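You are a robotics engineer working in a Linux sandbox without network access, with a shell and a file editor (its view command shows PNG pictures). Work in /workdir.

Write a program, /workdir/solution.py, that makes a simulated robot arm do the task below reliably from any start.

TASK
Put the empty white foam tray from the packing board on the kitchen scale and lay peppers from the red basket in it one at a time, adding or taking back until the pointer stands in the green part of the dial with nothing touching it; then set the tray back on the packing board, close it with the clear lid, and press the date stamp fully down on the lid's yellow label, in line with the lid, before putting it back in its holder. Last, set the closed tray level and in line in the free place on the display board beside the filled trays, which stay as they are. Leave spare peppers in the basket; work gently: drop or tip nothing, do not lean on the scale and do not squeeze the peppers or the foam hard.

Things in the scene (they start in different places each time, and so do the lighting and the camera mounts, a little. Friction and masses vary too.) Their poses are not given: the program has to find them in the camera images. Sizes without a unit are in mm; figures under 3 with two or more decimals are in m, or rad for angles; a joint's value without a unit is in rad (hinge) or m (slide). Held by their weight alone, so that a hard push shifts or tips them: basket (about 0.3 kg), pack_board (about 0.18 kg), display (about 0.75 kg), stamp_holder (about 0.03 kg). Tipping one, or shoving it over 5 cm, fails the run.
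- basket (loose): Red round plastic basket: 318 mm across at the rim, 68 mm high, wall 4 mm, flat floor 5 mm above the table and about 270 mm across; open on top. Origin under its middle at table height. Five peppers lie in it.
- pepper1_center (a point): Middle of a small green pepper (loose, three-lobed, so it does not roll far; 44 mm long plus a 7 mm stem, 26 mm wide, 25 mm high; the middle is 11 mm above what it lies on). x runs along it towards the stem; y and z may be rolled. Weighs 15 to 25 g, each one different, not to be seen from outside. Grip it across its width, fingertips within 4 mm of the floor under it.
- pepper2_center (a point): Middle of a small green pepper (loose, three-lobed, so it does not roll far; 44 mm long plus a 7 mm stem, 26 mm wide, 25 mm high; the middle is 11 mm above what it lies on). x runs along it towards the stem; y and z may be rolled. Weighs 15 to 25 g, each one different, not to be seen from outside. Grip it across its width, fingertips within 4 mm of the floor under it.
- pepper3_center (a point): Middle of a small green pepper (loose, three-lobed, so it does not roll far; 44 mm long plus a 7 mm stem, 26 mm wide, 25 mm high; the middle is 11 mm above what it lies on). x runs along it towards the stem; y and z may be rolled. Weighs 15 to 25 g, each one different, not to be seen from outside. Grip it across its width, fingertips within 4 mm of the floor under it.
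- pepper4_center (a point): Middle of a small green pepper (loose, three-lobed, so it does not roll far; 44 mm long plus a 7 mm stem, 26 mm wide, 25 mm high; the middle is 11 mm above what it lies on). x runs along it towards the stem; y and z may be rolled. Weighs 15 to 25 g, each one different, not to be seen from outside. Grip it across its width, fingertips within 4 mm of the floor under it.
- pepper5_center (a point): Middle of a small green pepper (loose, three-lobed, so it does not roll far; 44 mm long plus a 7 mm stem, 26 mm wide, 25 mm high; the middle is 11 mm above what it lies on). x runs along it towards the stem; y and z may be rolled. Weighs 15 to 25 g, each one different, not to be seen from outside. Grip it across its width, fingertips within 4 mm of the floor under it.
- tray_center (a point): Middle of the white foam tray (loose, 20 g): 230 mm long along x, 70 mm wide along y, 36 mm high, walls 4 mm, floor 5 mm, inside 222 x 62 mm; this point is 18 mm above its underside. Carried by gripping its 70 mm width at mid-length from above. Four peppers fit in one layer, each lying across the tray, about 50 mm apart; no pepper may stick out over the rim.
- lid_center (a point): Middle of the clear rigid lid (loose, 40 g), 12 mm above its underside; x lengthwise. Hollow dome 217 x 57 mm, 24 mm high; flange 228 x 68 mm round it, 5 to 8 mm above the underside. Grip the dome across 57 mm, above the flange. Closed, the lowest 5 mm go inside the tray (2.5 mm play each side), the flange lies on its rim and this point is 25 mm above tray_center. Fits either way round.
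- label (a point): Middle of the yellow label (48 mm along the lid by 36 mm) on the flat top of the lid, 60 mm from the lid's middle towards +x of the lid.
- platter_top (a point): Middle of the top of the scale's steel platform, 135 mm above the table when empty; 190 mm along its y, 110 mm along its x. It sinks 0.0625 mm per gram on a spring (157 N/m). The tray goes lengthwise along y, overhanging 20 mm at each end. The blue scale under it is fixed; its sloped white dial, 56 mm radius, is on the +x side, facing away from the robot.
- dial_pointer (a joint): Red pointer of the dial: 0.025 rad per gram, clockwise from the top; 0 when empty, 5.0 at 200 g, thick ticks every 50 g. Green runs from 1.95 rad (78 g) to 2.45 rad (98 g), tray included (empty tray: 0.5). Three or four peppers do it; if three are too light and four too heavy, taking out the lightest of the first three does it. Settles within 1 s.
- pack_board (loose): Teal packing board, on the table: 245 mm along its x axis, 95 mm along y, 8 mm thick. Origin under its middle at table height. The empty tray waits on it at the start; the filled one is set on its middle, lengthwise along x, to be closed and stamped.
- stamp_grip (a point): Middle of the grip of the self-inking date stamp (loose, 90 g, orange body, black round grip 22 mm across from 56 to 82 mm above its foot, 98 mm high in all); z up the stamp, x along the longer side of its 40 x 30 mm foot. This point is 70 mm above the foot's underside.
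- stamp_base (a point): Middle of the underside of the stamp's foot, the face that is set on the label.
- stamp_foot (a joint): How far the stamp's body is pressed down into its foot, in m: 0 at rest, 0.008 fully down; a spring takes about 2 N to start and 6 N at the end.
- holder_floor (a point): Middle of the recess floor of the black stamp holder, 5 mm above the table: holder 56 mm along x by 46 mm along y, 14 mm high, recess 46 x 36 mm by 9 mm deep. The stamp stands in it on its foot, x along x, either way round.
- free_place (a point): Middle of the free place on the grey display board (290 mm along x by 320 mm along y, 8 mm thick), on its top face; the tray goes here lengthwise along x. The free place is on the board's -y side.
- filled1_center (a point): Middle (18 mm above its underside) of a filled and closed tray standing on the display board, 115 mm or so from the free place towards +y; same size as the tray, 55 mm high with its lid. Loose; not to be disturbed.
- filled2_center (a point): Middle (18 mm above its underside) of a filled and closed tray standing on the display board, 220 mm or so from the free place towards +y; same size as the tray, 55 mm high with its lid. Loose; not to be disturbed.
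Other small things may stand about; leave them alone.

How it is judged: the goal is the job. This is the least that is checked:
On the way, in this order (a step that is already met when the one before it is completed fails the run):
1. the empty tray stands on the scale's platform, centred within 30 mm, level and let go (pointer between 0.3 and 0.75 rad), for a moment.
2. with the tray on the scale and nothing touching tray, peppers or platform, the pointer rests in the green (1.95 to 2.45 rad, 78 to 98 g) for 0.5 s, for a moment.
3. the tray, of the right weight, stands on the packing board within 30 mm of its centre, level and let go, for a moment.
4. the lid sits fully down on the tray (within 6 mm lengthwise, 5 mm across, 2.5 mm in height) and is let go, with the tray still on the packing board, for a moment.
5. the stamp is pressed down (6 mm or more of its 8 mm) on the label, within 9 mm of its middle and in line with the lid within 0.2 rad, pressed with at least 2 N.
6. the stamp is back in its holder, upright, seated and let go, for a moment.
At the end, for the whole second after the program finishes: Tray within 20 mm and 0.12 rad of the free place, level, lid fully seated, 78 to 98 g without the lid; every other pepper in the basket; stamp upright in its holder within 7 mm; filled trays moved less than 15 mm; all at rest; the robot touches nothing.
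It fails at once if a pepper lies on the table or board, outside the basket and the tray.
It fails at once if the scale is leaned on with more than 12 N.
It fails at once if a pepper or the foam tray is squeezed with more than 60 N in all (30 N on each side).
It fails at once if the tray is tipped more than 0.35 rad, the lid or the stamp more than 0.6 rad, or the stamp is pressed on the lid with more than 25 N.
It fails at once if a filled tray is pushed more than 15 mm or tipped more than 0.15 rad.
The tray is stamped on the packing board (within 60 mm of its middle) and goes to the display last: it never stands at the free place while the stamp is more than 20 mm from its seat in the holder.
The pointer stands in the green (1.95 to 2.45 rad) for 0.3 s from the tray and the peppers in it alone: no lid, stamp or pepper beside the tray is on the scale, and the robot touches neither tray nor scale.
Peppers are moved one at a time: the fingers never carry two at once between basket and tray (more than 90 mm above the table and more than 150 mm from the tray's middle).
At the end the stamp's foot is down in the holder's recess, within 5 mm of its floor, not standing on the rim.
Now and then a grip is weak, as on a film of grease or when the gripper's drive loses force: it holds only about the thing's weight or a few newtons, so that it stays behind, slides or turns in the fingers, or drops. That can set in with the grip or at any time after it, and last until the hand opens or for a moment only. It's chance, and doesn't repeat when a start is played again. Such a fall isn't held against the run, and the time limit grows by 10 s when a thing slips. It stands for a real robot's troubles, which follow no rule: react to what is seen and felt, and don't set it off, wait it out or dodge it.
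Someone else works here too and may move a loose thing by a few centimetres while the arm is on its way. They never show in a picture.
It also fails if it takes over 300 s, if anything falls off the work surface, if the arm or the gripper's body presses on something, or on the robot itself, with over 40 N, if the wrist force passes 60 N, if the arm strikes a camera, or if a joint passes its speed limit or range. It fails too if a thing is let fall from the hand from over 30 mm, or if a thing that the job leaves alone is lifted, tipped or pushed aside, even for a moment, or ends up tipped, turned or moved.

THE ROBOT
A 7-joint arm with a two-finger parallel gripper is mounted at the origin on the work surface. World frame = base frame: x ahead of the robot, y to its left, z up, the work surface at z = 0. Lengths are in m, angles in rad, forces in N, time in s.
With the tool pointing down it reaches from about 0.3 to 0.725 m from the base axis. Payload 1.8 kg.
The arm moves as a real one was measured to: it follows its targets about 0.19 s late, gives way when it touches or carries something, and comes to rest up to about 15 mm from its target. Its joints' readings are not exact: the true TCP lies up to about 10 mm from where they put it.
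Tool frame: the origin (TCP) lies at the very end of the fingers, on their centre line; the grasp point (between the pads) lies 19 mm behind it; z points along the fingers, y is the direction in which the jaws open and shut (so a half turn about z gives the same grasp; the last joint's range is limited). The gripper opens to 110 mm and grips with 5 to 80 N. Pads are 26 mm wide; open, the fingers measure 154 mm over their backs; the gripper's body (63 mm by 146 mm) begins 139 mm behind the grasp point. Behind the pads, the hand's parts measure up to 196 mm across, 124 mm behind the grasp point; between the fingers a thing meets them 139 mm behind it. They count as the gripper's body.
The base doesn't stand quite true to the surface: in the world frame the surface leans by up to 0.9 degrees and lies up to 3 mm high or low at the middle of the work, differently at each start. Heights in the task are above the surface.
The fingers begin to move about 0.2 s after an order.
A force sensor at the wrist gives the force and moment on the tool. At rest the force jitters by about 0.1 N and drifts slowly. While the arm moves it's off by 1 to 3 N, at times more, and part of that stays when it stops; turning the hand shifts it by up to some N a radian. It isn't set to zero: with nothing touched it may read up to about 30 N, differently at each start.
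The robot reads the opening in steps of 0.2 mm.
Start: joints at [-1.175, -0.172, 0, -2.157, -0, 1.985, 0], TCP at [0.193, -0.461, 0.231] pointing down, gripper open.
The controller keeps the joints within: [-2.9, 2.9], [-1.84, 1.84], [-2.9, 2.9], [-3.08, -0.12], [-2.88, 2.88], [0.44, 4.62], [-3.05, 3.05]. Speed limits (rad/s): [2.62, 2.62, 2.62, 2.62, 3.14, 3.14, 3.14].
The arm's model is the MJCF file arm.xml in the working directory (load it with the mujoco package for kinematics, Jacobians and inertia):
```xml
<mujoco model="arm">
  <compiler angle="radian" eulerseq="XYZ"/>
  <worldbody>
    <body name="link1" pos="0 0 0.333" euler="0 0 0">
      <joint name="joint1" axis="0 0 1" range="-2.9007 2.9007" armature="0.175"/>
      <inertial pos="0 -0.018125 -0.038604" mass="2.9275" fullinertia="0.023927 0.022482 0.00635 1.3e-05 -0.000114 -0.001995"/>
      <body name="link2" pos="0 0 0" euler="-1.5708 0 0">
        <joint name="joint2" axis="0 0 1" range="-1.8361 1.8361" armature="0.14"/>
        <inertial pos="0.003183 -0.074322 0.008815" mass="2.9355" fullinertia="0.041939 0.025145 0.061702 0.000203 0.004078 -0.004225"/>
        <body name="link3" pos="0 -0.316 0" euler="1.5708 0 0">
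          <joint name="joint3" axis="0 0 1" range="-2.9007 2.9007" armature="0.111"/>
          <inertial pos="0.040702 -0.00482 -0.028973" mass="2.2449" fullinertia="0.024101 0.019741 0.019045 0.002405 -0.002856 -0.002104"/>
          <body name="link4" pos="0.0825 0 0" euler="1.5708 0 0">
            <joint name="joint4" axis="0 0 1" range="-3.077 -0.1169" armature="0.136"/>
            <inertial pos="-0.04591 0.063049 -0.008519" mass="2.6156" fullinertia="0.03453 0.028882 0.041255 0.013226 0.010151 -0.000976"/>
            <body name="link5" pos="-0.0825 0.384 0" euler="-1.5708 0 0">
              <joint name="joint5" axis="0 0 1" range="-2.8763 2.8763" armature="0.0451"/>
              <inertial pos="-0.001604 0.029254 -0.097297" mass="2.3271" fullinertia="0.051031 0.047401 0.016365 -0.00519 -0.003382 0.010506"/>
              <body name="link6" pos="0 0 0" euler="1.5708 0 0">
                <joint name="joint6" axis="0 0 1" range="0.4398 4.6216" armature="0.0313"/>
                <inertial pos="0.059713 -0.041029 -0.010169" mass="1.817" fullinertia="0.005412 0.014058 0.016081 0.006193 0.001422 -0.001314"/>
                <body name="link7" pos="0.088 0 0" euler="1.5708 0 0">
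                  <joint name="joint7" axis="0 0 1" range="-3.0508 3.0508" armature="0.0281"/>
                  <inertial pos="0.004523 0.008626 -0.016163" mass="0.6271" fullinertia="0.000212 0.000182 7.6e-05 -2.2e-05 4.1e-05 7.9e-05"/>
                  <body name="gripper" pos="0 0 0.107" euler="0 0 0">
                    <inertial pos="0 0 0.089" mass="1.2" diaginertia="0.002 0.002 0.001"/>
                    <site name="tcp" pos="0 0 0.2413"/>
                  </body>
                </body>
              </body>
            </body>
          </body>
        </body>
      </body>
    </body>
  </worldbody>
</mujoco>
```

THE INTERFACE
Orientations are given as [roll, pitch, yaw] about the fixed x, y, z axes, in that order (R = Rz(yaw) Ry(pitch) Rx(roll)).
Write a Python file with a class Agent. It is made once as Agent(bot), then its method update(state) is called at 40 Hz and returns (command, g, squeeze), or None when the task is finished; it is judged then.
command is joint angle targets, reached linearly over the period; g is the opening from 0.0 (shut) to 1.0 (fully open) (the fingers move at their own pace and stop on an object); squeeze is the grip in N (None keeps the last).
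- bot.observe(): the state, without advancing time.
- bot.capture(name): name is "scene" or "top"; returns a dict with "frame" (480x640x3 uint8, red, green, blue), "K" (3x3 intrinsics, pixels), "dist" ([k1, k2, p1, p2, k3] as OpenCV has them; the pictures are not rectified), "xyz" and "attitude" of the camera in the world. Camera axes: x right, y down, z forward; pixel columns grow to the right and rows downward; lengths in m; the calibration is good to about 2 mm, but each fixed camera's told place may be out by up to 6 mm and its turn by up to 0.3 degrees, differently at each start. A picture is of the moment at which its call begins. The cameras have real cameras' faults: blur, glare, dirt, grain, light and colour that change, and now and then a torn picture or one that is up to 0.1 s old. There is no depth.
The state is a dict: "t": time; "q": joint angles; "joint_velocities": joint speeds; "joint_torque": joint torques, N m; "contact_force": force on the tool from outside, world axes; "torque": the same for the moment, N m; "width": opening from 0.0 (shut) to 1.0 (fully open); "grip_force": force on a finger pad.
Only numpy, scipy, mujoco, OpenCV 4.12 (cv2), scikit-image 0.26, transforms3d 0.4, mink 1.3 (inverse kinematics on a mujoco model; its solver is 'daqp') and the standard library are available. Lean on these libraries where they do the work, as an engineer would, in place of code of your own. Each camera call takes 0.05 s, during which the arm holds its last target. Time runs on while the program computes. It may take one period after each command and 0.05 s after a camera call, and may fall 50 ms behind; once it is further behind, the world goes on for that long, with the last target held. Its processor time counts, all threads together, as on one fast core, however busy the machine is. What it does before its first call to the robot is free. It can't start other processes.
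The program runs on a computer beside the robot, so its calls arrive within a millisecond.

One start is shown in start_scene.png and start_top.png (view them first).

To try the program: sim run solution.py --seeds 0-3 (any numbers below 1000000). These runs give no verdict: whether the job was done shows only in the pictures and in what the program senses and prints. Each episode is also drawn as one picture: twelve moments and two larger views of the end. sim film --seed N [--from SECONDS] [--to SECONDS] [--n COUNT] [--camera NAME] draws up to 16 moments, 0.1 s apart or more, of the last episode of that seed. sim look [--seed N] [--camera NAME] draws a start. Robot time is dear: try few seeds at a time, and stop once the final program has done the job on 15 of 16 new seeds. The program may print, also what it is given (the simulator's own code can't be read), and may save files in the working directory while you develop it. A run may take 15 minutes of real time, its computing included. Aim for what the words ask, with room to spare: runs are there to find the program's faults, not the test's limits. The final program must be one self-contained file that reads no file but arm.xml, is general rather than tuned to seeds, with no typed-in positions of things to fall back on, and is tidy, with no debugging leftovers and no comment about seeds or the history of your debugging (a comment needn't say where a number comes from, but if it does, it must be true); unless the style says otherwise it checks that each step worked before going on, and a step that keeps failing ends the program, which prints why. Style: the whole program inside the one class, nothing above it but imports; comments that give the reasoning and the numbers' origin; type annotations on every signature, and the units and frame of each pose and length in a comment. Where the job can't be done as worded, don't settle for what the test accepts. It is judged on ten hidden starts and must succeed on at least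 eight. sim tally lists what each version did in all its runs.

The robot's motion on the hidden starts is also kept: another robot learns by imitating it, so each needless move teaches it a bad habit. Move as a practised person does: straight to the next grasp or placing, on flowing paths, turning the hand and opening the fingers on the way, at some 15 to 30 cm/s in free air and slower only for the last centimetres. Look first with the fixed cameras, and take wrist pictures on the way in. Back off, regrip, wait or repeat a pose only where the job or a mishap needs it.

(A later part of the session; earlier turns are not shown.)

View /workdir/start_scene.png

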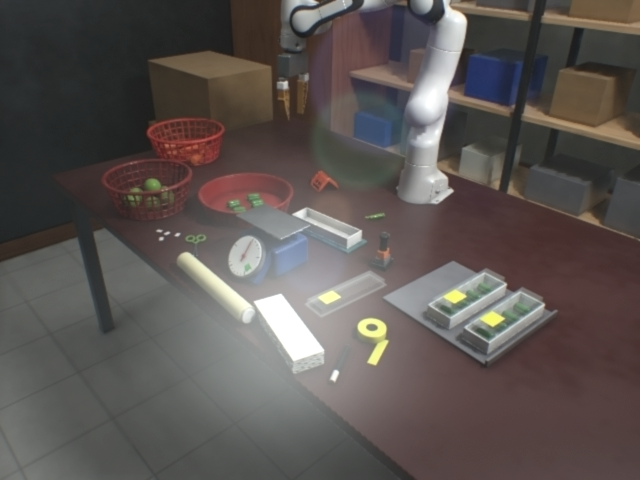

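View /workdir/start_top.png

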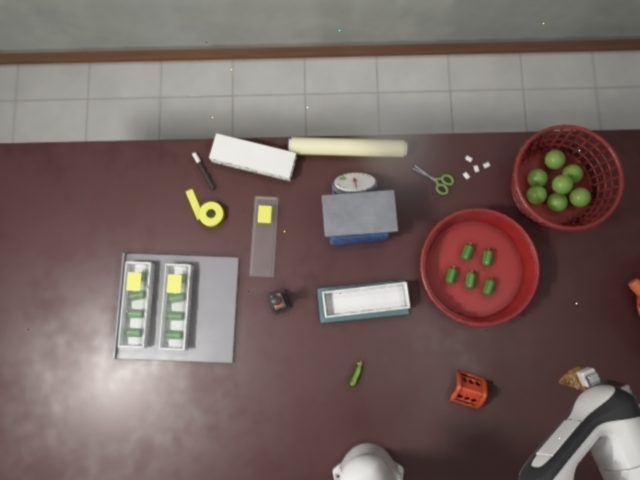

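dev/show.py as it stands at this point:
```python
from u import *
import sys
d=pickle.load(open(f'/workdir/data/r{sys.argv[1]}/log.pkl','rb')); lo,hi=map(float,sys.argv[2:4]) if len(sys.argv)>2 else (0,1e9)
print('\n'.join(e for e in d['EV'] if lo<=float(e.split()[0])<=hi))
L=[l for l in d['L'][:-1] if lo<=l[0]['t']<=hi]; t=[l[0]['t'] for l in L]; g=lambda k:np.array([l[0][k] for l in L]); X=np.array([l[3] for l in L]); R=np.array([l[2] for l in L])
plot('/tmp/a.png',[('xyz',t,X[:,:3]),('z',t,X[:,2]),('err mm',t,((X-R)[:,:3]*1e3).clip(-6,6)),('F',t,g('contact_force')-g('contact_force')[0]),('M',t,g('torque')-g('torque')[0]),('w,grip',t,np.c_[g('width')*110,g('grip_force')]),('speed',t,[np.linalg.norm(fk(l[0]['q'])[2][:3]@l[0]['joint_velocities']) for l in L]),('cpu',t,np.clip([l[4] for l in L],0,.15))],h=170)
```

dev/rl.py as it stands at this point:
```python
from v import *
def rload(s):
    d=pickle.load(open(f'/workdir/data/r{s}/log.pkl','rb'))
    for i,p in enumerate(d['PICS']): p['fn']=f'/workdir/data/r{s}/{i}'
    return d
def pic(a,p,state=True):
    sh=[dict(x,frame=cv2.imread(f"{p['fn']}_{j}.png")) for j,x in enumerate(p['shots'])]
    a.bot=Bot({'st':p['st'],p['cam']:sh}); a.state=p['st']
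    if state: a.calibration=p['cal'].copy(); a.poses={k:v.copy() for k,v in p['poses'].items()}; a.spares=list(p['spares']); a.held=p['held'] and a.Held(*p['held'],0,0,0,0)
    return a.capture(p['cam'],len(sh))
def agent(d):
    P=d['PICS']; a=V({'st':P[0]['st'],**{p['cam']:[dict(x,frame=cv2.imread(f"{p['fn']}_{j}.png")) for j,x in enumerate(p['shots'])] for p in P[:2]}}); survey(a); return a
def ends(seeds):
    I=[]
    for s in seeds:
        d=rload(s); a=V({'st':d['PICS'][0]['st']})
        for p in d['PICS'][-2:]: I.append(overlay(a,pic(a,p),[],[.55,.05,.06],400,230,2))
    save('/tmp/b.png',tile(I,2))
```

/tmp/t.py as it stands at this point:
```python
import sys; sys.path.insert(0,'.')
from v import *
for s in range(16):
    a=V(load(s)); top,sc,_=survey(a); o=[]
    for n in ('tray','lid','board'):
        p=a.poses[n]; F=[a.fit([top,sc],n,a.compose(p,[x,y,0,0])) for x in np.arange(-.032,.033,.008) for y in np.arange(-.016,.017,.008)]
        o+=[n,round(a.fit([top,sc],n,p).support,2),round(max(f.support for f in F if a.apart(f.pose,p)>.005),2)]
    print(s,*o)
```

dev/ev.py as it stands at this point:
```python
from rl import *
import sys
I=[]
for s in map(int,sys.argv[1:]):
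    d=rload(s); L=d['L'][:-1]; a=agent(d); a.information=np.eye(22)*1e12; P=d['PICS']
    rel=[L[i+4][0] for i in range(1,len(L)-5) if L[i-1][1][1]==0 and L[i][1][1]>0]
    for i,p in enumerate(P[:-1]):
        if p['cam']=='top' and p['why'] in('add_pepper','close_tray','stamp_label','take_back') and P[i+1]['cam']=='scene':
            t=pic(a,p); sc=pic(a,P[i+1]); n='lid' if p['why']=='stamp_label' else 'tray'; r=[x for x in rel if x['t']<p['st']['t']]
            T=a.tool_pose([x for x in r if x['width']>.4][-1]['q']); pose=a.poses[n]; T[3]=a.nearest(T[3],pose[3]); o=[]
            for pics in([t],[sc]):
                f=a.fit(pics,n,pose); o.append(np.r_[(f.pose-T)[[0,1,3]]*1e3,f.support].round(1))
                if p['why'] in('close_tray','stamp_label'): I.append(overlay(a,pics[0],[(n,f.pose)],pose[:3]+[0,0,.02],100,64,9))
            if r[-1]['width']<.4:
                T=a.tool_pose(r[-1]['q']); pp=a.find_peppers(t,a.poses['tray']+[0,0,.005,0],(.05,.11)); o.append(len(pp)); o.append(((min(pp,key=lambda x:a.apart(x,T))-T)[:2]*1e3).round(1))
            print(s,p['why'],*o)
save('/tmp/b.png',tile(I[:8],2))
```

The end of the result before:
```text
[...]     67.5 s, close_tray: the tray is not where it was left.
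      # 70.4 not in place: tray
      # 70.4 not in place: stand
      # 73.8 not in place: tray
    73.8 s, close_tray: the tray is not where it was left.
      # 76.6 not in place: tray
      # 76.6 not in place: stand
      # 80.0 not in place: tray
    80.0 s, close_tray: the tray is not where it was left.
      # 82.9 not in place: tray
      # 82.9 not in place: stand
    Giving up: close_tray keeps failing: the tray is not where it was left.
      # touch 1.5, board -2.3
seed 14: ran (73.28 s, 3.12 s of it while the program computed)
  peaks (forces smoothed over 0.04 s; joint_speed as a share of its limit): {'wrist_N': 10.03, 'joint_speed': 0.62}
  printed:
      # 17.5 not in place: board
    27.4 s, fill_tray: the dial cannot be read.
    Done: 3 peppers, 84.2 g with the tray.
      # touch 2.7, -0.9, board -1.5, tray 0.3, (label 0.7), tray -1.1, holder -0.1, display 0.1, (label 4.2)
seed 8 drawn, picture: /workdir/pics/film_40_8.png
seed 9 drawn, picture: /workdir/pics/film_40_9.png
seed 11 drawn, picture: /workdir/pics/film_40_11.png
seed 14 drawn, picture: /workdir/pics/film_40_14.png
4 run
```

```bash
cd /workdir/dev && export OMP_NUM_THREADS=1 && python show.py 8 33 60 | cut -c1-150; python show.py 9 48 75| cut -c1-150; python show.py 11 40 50| cut -c1-150; python show.py 14 8 40 | cut -c1-150
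cat > pv.py <<'E'
# pv.py seed:t0:t1:name ...
from rl import *
import sys
I=[]
for arg in sys.argv[1:]:
    s,t0,t1,n=arg.split(':'); d=rload(int(s)); a=V({'st':d['PICS'][0]['st']})
    for i,p in enumerate(d['PICS']):
        if float(t0)<=p['st']['t']<=float(t1):
            c=pic(a,p)
            if n not in a.poses: continue
            im=overlay(a,c,[(n,a.poses[n])],a.poses[n][:3]+[0,0,.02],110,80,3); cv2.putText(im,'%s #%d %.1f %s'%(s,i,p['st']['t'],p['why']),(2,12),0,.4,(255,255,0)); I.append(im)
save('/tmp/b.png',tile(I,4))
E
python pv.py 8:33:41:lid 11:44:50:tray 9:58:68:holder 9:55:62:stand
```

View /tmp/b.png

```text
33.0 TOUCH board -1.15
33.3 in_place lid True
35.1 in_place lid False
35.4 in_place lid False
35.4 fit lid top+scene [ 55.64  29.43   0.   250.71] 0.21
35.4 fit lid top+scene [-0.01  0.02 -0.01  0.  ] 0.19
38.0 in_place display True
38.0 fit display top+scene [-0.5  -0.31 -0.01 -1.48] 0.85
38.0 fit display top+scene [-0.04 -0.   -0.03 -0.03] 0.85
38.0 in_place basket True
38.0 fit basket top+scene [1.18 1.42 0.   0.26] 0.7
38.0 fit basket top+scene [0.04 0.04 0.   0.  ] 0.7
38.0 in_place tray True
38.0 fit tray top+scene [-1.4   0.21  0.    0.78] 0.77
38.0 fit tray top+scene [-0.07  0.    0.01  0.  ] 0.76
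38.0 in_place lid False
38.0 fit lid top+scene [ 8.77 13.61 -0.02  1.98] 0.54
38.0 fit lid top+scene [ -167.84  -267.73    -0.01 -1789.05] 0.54
38.0 fit lid top+scene [-169.94 -305.77   -0.01 1354.01] 0.54
38.0 fit lid top+scene [ 0.13  8.9  43.98 -2.65] 0.4
38.0 fit lid top+scene [ -169.65  -264.09    43.98 -1786.53] 0.54
38.0 fit lid top+scene [-172.51 -303.07   43.97 1345.96] 0.43
38.0 fit lid top+scene [ -173.46  -274.68    -0.01 -1787.68] 0.56
38.0 fit lid top+scene [ -167.85  -267.63     0.   -1788.15] 0.55
38.0 fit lid top+scene [ -167.92  -268.45    -0.   -1789.69] 0.54
38.0 in_place stand False
38.0 fit stand top+scene [ 0.75  0.36  0.01 10.16] 0.47
38.0 fit stand top+scene [-0.09 -0.   -0.    0.01] 0.5
38.0 in_place lid False
38.0 in_place lid False
38.0 fit lid top+scene [5.57 8.12 0.   5.51] 0.54
38.0 fit lid top+scene [-0.02  0.04 -0.04 -0.  ] 0.54
40.4 in_place lid False
40.8 in_place lid False
40.8 fit lid top+scene [  -2.98   13.86   -0.   -102.59] 0.4
40.8 fit lid top+scene [ 0.06 -0.03 -0.01 -0.  ] 0.48
45.3 in_place display True
45.3 fit display top+scene [-0.5  -0.44 -0.01 -0.53] 0.84
45.3 fit display top+scene [-0.03 -0.02 -0.01 -0.01] 0.84
45.3 in_place basket True
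45.3 fit basket top+scene [1.22 1.45 0.   0.3 ] 0.71
45.3 fit basket top+scene [0.05 0.04 0.   0.  ] 0.71
45.3 in_place tray True
45.3 fit tray top+scene [ -5.28   1.23  -0.   -19.89] 0.69
45.3 fit tray top+scene [-0.2   0.04 -0.04 -0.  ] 0.54
45.3 in_place lid False
45.3 fit lid top+scene [ 182.54  287.82   -8.   1786.63] 0.69
45.3 fit lid top+scene [ 1.9   7.11 -8.   -9.56] 0.54
45.3 fit lid top+scene [ 134.53  282.55   -8.   1787.65] 0.43
45.3 fit lid top+scene [ 173.68  283.25   36.   1785.39] 0.5
45.3 fit lid top+scene [-0.13 11.42 35.99 -7.59] 0.54
45.3 fit lid top+scene [  -2.74  -27.87   35.99 3128.  ] 0.46
45.3 fit lid top+scene [ 182.54  287.81   -8.   1786.63] 0.69
45.3 fit lid top+scene [ 182.43  287.82   -8.   1786.65] 0.69
45.3 fit lid top+scene [ 182.63  287.8    -8.   1786.68] 0.69
45.3 in_place stand False
45.3 fit stand top+scene [1.95 0.45 0.03 7.76] 0.54
45.3 fit stand top+scene [-0.1  -0.02 -0.01  0.  ] 0.49
47.8 in_place tray True
48.8 fit hand top+scene [ 0.02  0.02 -0.05  0.01] 0.68
48.9 GRIP tray 68.81 14.99 [-12.2    0.    -6.83] 1.45
56.2 in_place display True
56.2 fit display top+scene [-0.53 -0.63 -0.   -0.08] 0.84
56.2 fit display top+scene [-0.03 -0.01 -0.02 -0.01] 0.83
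56.2 in_place basket True
56.2 fit basket top+scene [1.04 1.53 0.01 0.36] 0.72
56.2 fit basket top+scene [0.04 0.04 0.01 0.  ] 0.72
56.2 in_place tray True
56.2 fit tray top+scene [0.52 0.37 0.   6.39] 0.62
56.2 fit tray top+scene [0.04 0.01 0.02 0.01] 0.62
56.2 in_place board True
56.2 fit board top+scene [ 0.03 -0.11  0.   -0.51] 0.89
56.2 fit board top+scene [ 0. -0.  0. -0.] 0.89
56.2 in_place lid True
56.2 in_place stand False
56.2 fit stand top+scene [ 2.04  1.09  0.03 16.3 ] 0.52
56.2 fit stand top+scene [-0.1  0.  -0.   0. ] 0.5
56.2 dial top [78.36  0.86]
56.2 dial scene [79.8   0.26]
56.2 fit tray top+scene [0.52 0.37 0.   6.33] 0.62
56.2 in_place tray True
58.1 in_place tray True
59.3 fit hand top+scene [ 0.02 -0.    0.06  0.01] 0.73
59.4 GRIP tray 68.81 14.99 [12.3   0.   -7.27] -1.54
48.7 TOUCH board -1.32
49.0 in_place lid True
50.9 in_place lid False
51.2 in_place lid False
51.2 fit lid top+scene [-20.07 -10.53  -0.    -4.62] 0.9
51.2 fit lid top+scene [ 0.02  0.01 -0.03 -0.01] 0.41
52.8 fit hand top+scene [ 0.04 -0.17  0.1   0.02] 0.72
52.9 GRIP lid 54.71 20.0 [  0.61   0.   -11.75] 0.02
52.9 fit tray top+scene [ 0.7  -0.69  0.    1.03] 0.78
52.9 in_place tray True
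54.2 in_place tray True
55.2 TOUCH tray 1.43
55.5 fit label scene [-1.26 -0.43  2.67  1.46] 0.71
56.7 in_place stand True
58.0 fit hand top+scene [ 0.1  -0.03 -0.01  0.01] 0.77
58.1 GRIP stamp 24.13 40.04 [  0.43   0.   -57.56] 1.64
59.4 in_place tray True
60.3 TOUCH tray 3.52
62.6 in_place holder True
63.3 TOUCH holder 8.47
64.8 TOUCH 8.54
66.4 TOUCH 8.5
68.5 TOUCH -0.39
70.3 in_place tray True
71.4 fit hand top+scene [ 0.09 -0.03 -0.03  0.  ] 0.72
71.5 GRIP tray 68.81 15.0 [-6.11  0.   -7.7 ] -1.5
73.6 in_place display True
74.5 TOUCH display 0.96
40.0 fit hand top+scene [ 0.05 -0.04  0.05  0.01] 0.72
40.1 GRIP tray 68.81 14.99 [ 2.91  0.   -7.95] 1.42
41.6 in_place board True
42.7 TOUCH board -2.29
43.0 in_place lid True
44.9 in_place lid True
45.8 fit hand top+scene [ 0.14  0.    0.17 -0.01] 0.71
46.0 GRIP lid 53.99 20.0 [ -0.42   0.   -11.48] -0.08
46.0 fit tray top+scene [ 0.49  1.52  0.   -7.74] 0.77
46.0 in_place tray False
49.4 in_place display False
49.4 fit display top+scene [-5.95  1.85 -0.    6.12] 0.87
49.4 fit display top+scene [-0.23 -0.05 -0.01  0.01] 0.86
49.4 in_place basket True
49.4 fit basket top+scene [ 0.44  1.4  -0.    0.18] 0.75
49.4 fit basket top+scene [ 0.01  0.06 -0.02  0.  ] 0.75
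49.4 in_place tray False
49.4 fit tray top+scene [ 3.21  1.4  -0.   12.62] 0.56
49.4 fit tray top+scene [ 0.04  0.09 -0.02 -0.05] 0.64
49.4 in_place lid True
49.4 in_place stand False
49.4 fit stand top+scene [-3.02 -3.1  -0.02  8.41] 0.45
49.4 fit stand top+scene [ 0.01  0.11 -0.02  0.  ] 0.42
49.4 in_place lid True
10.2 in_place basket True
10.8 TOUCH 2.65
11.3 fit hand top+scene [ 0.03 -0.15 -0.   -0.01] 0.7
11.4 GRIP pepper 22.46 11.99 [ 2.03  0.   -1.11] 0.2
11.4 dial top [20.12  0.26]
11.4 dial scene [ 0. inf]
11.4 fit tray top+scene [-1.2  -0.52  0.01 -3.36] 0.61
11.4 in_place tray True
16.4 in_place basket True
17.4 fit hand top+scene [ 0.03 -0.04 -0.   -0.  ] 0.75
17.5 GRIP pepper 22.7 11.93 [-0.1   0.   -1.92] 0.3
17.5 dial top [37.65  0.37]
17.5 dial scene [ 0. inf]
17.5 fit tray top+scene [-1.26 -0.15  0.01 -1.76] 0.63
17.5 in_place tray True
17.5 in_place board False
17.5 fit board top+scene [ 18.8    5.64  -0.   -71.06] 0.95
17.5 fit board top+scene [ 0.22  0.1  -0.03  0.  ] 0.33
22.1 in_place basket True
23.0 fit hand top+scene [ 0.   -0.03 -0.06 -0.  ] 0.71
23.1 GRIP pepper 22.7 11.88 [ 0.29  0.   -1.83] 0.08
23.1 dial top [ 0. inf]
23.1 dial scene [61.46  0.19]
23.1 fit tray top+scene [-1.28 -0.27  0.01 -4.16] 0.64
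23.1 in_place tray True
27.4 dial scene [ 0. inf]
29.9 in_place display True
29.9 fit display top+scene [-0.08  0.31  0.   -0.16] 0.85
29.9 fit display top+scene [-0.01  0.01  0.   -0.01] 0.85
29.9 in_place basket True
29.9 fit basket top+scene [ 0.49  1.62 -0.01 -0.63] 0.86
29.9 fit basket top+scene [ 0.    0.04 -0.04 -0.  ] 0.86
29.9 in_place tray True
29.9 fit tray top+scene [-1.52 -0.15  0.01 -0.88] 0.62
29.9 fit tray top+scene [-0.07  0.    0.01 -0.01] 0.62
29.9 in_place board True
29.9 fit board top+scene [-0.   -0.02 -0.   -0.56] 0.95
29.9 fit board top+scene [-0.    0.   -0.01 -0.  ] 0.95
29.9 in_place lid True
29.9 in_place stand True
29.9 fit stand top+scene [ 0.55 -0.84 -0.01 46.37] 0.52
29.9 fit stand top+scene [-0.01  0.03 -0.01  0.  ] 0.52
29.9 dial top [77.12  0.6 ]
29.9 dial scene [78.22  0.09]
29.9 fit tray top+scene [-1.33 -0.26  0.01 -0.67] 0.63
29.9 in_place tray True
32.2 in_place basket True
33.2 fit hand top+scene [ 0.01 -0.08 -0.   -0.  ] 0.72
33.3 GRIP pepper 22.7 11.97 [ 0.2   0.   -1.51] 0.3
33.3 dial top [76.44  0.75]
33.3 dial scene [ 0. inf]
33.3 fit tray top+scene [-1.59 -0.1   0.01 -0.99] 0.64
33.3 in_place tray True
37.7 dial top [100.41   0.29]
40.0 fit hand top+scene [0.06 0.12 0.09 0.01] 0.73
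```

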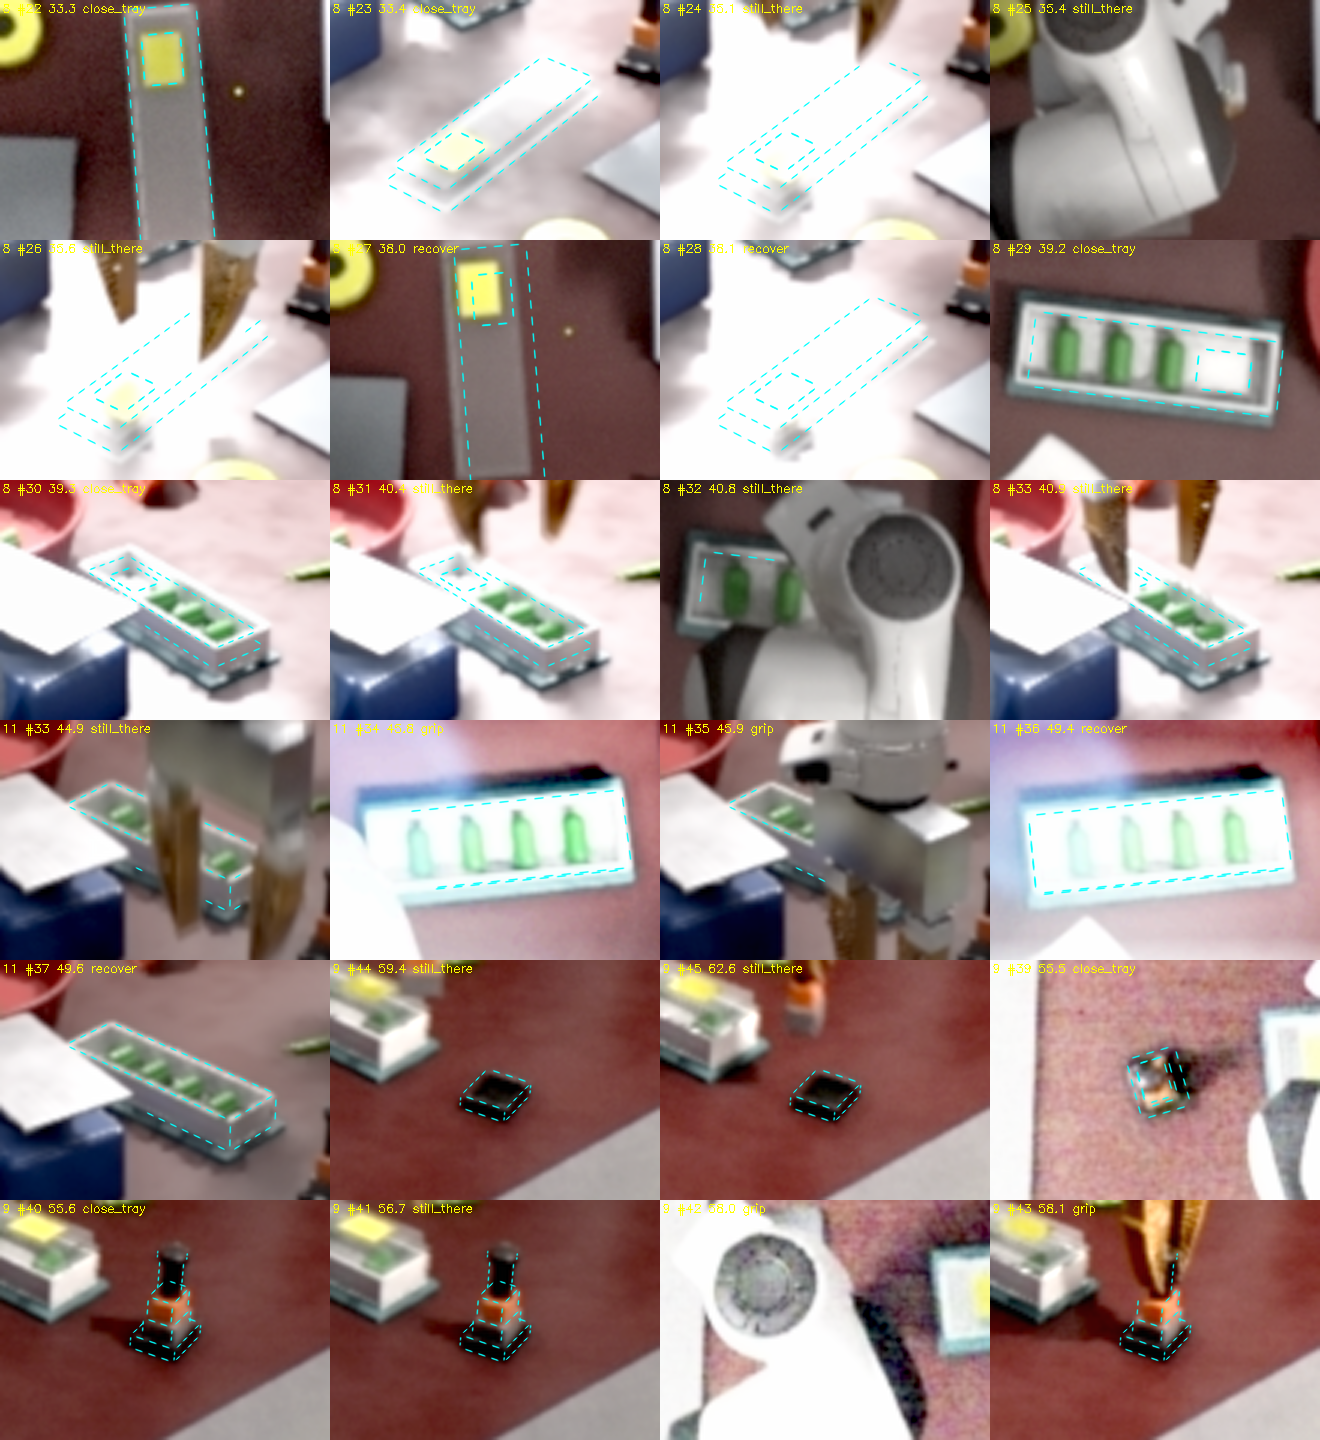

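```bash
cd /workdir/dev && export OMP_NUM_THREADS=1 && cat > /tmp/t.py <<'E'
import sys; sys.path.insert(0,'.')
from rl import *
I=[]
for s in (3,5,8,9,14):
    d=rload(s); a=V({'st':d['PICS'][0]['st']})
    st=[p['poses']['stand'] for p in d['PICS'] if 'stand' in p['poses']][0]
    print(s,st,[e for e in d['EV'] if 'GRIP stamp' in e])
    c=pic(a,d['PICS'][1],False); c2=pic(a,d['PICS'][0],False); a.calibration=d['PICS'][3]['cal']; I.append(overlay(a,c,[],st[:3]+[0,0,.06],40,56,7)); I.append(overlay(a,c2,[],st[:3]+[0,0,.06],40,56,7))
    for p in [p for p in d['PICS'] if p['held'] and p['held'][0]=='stamp' and p['cam']=='scene'][:2]:
        c=pic(a,p); I.append(overlay(a,c,[],a.tool_pose()[:3]-[0,0,.01],40,56,7))
save('/tmp/b.png',tile([I[i*4+j] for j in range(4) for i in range(5)],5))
E
python /tmp/t.py
```

View /tmp/b.png

```text
3 [ 0.617  0.273 -0.     2.663] ['55.6 GRIP stamp 20.79 39.98 [ -0.5    0.   -57.03] 1.61']
5 [ 0.62   0.278 -0.    -0.036] ['62.0 GRIP stamp 21.02 39.74 [ -0.62   0.   -57.7 ] 1.51']
8 [ 0.426  0.278 -0.     0.331] ['70.9 GRIP stamp 24.13 39.77 [  0.5    0.   -57.31] 1.47']
9 [0.424 0.242 0.    0.257] ['58.1 GRIP stamp 24.13 40.04 [  0.43   0.   -57.56] 1.64']
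14 [ 0.624  0.274 -0.     0.123] ['57.2 GRIP stamp 24.13 39.78 [ -0.69   0.   -57.82] 1.68']
```

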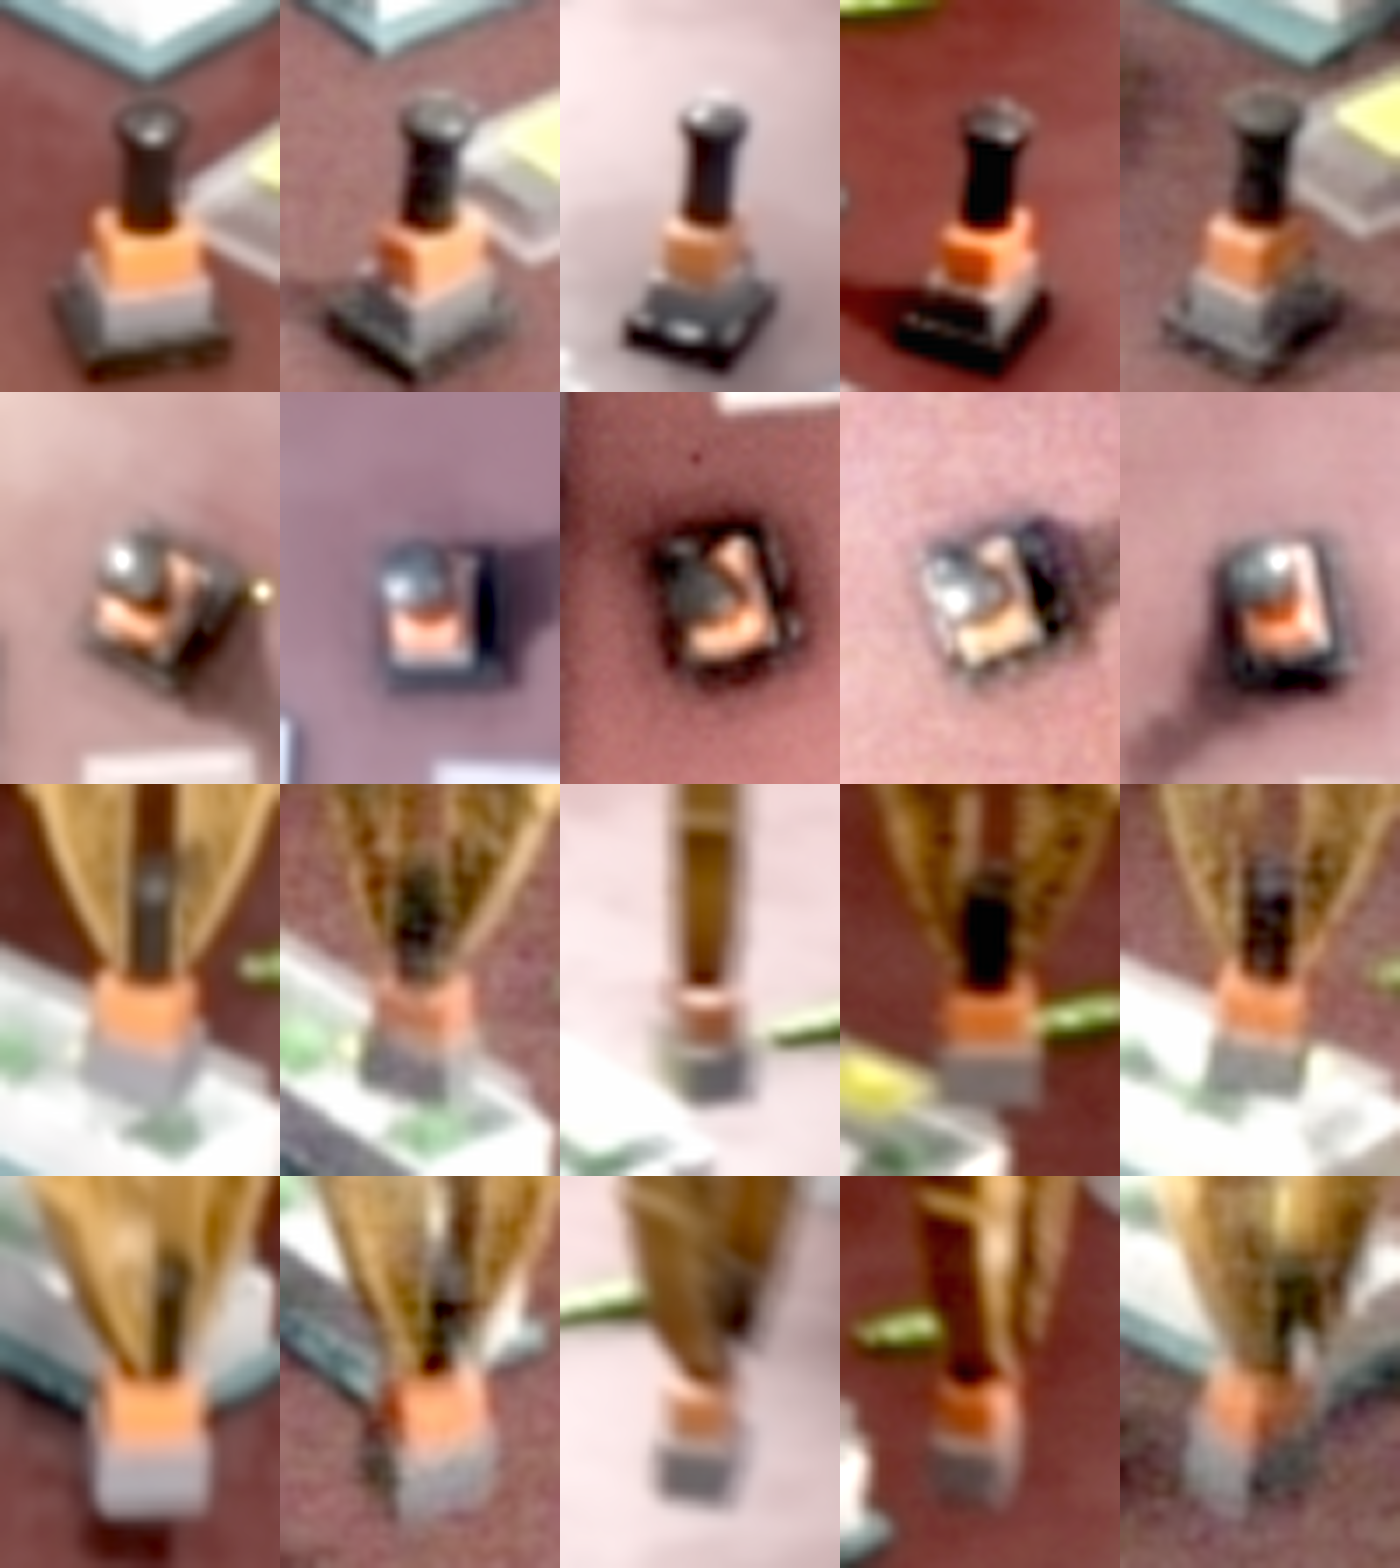

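```bash
cd /workdir/dev && export OMP_NUM_THREADS=1 && cat > /tmp/t.py <<'E'
import sys; sys.path.insert(0,'.')
from rl import *
np.set_printoptions(linewidth=220,precision=1)
for s in (3,5,8,9,14):
    d=rload(s); t=[float(e.split()[0]) for e in d['EV'] if 'GRIP stamp' in e][0]
    print(s,np.array([l[0]['width']*110 for l in d['L'] if t-.5<l[0]['t']<t+5][::6]))
E
python /tmp/t.py; python pv.py 9:52:80:tray 14:54:80:tray; python show.py 9 53.5 69 >/dev/null
```

View /tmp/b.png

View /tmp/a.png

```text
3 [65.  65.  21.5 20.8 20.8 20.8 20.8 20.8 20.8 20.8 20.8 20.8 20.8 20.8 20.8 20.8 20.8 20.8 20.8 20.8 20.8 20.8 20.8 20.8 20.8 20.8 20.8 20.8 20.8 20.8 20.8 20.8 20.8 20.8 20.8 20.8]
5 [65.  48.  21.  21.  21.  21.  21.  21.  21.  21.  21.  21.  21.  21.  21.  21.  21.  21.  21.  21.  21.  21.  20.8 20.8 20.8 20.8 21.  21.  21.  21.  21.  21.  21.  21.  21.  21. ]
8 [65.  55.9 24.1 24.1 24.1 24.1 24.1 24.1 24.1 24.1 24.1 24.1 24.1 24.1 24.1 24.1 24.1 24.1 24.1 24.1 24.1 24.1 24.1 24.1 24.1 24.1 24.1 24.1 24.1 24.1 24.1 24.1 24.1 24.1 24.1 24.1]
9 [65.  65.  29.6 24.1 24.1 24.1 24.1 24.1 24.1 24.1 24.1 24.1 24.1 24.1 24.1 24.1 24.1 24.1 24.1 24.1 24.1 24.1 24.1 24.1 24.1 24.1 24.1 24.1 24.1 24.1 24.1 24.1 24.1 24.1 24.1 24.1]
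14 [65.  55.9 24.1 24.1 24.1 24.1 24.1 24.1 24.1 24.1 24.1 24.1 24.1 24.1 24.1 24.1 24.1 24.1 24.1 24.1 24.1 24.1 24.1 24.1 24.1 24.1 24.1 24.1 24.1 24.1 24.1 24.1 24.1 24.1 24.1 24.1]
```

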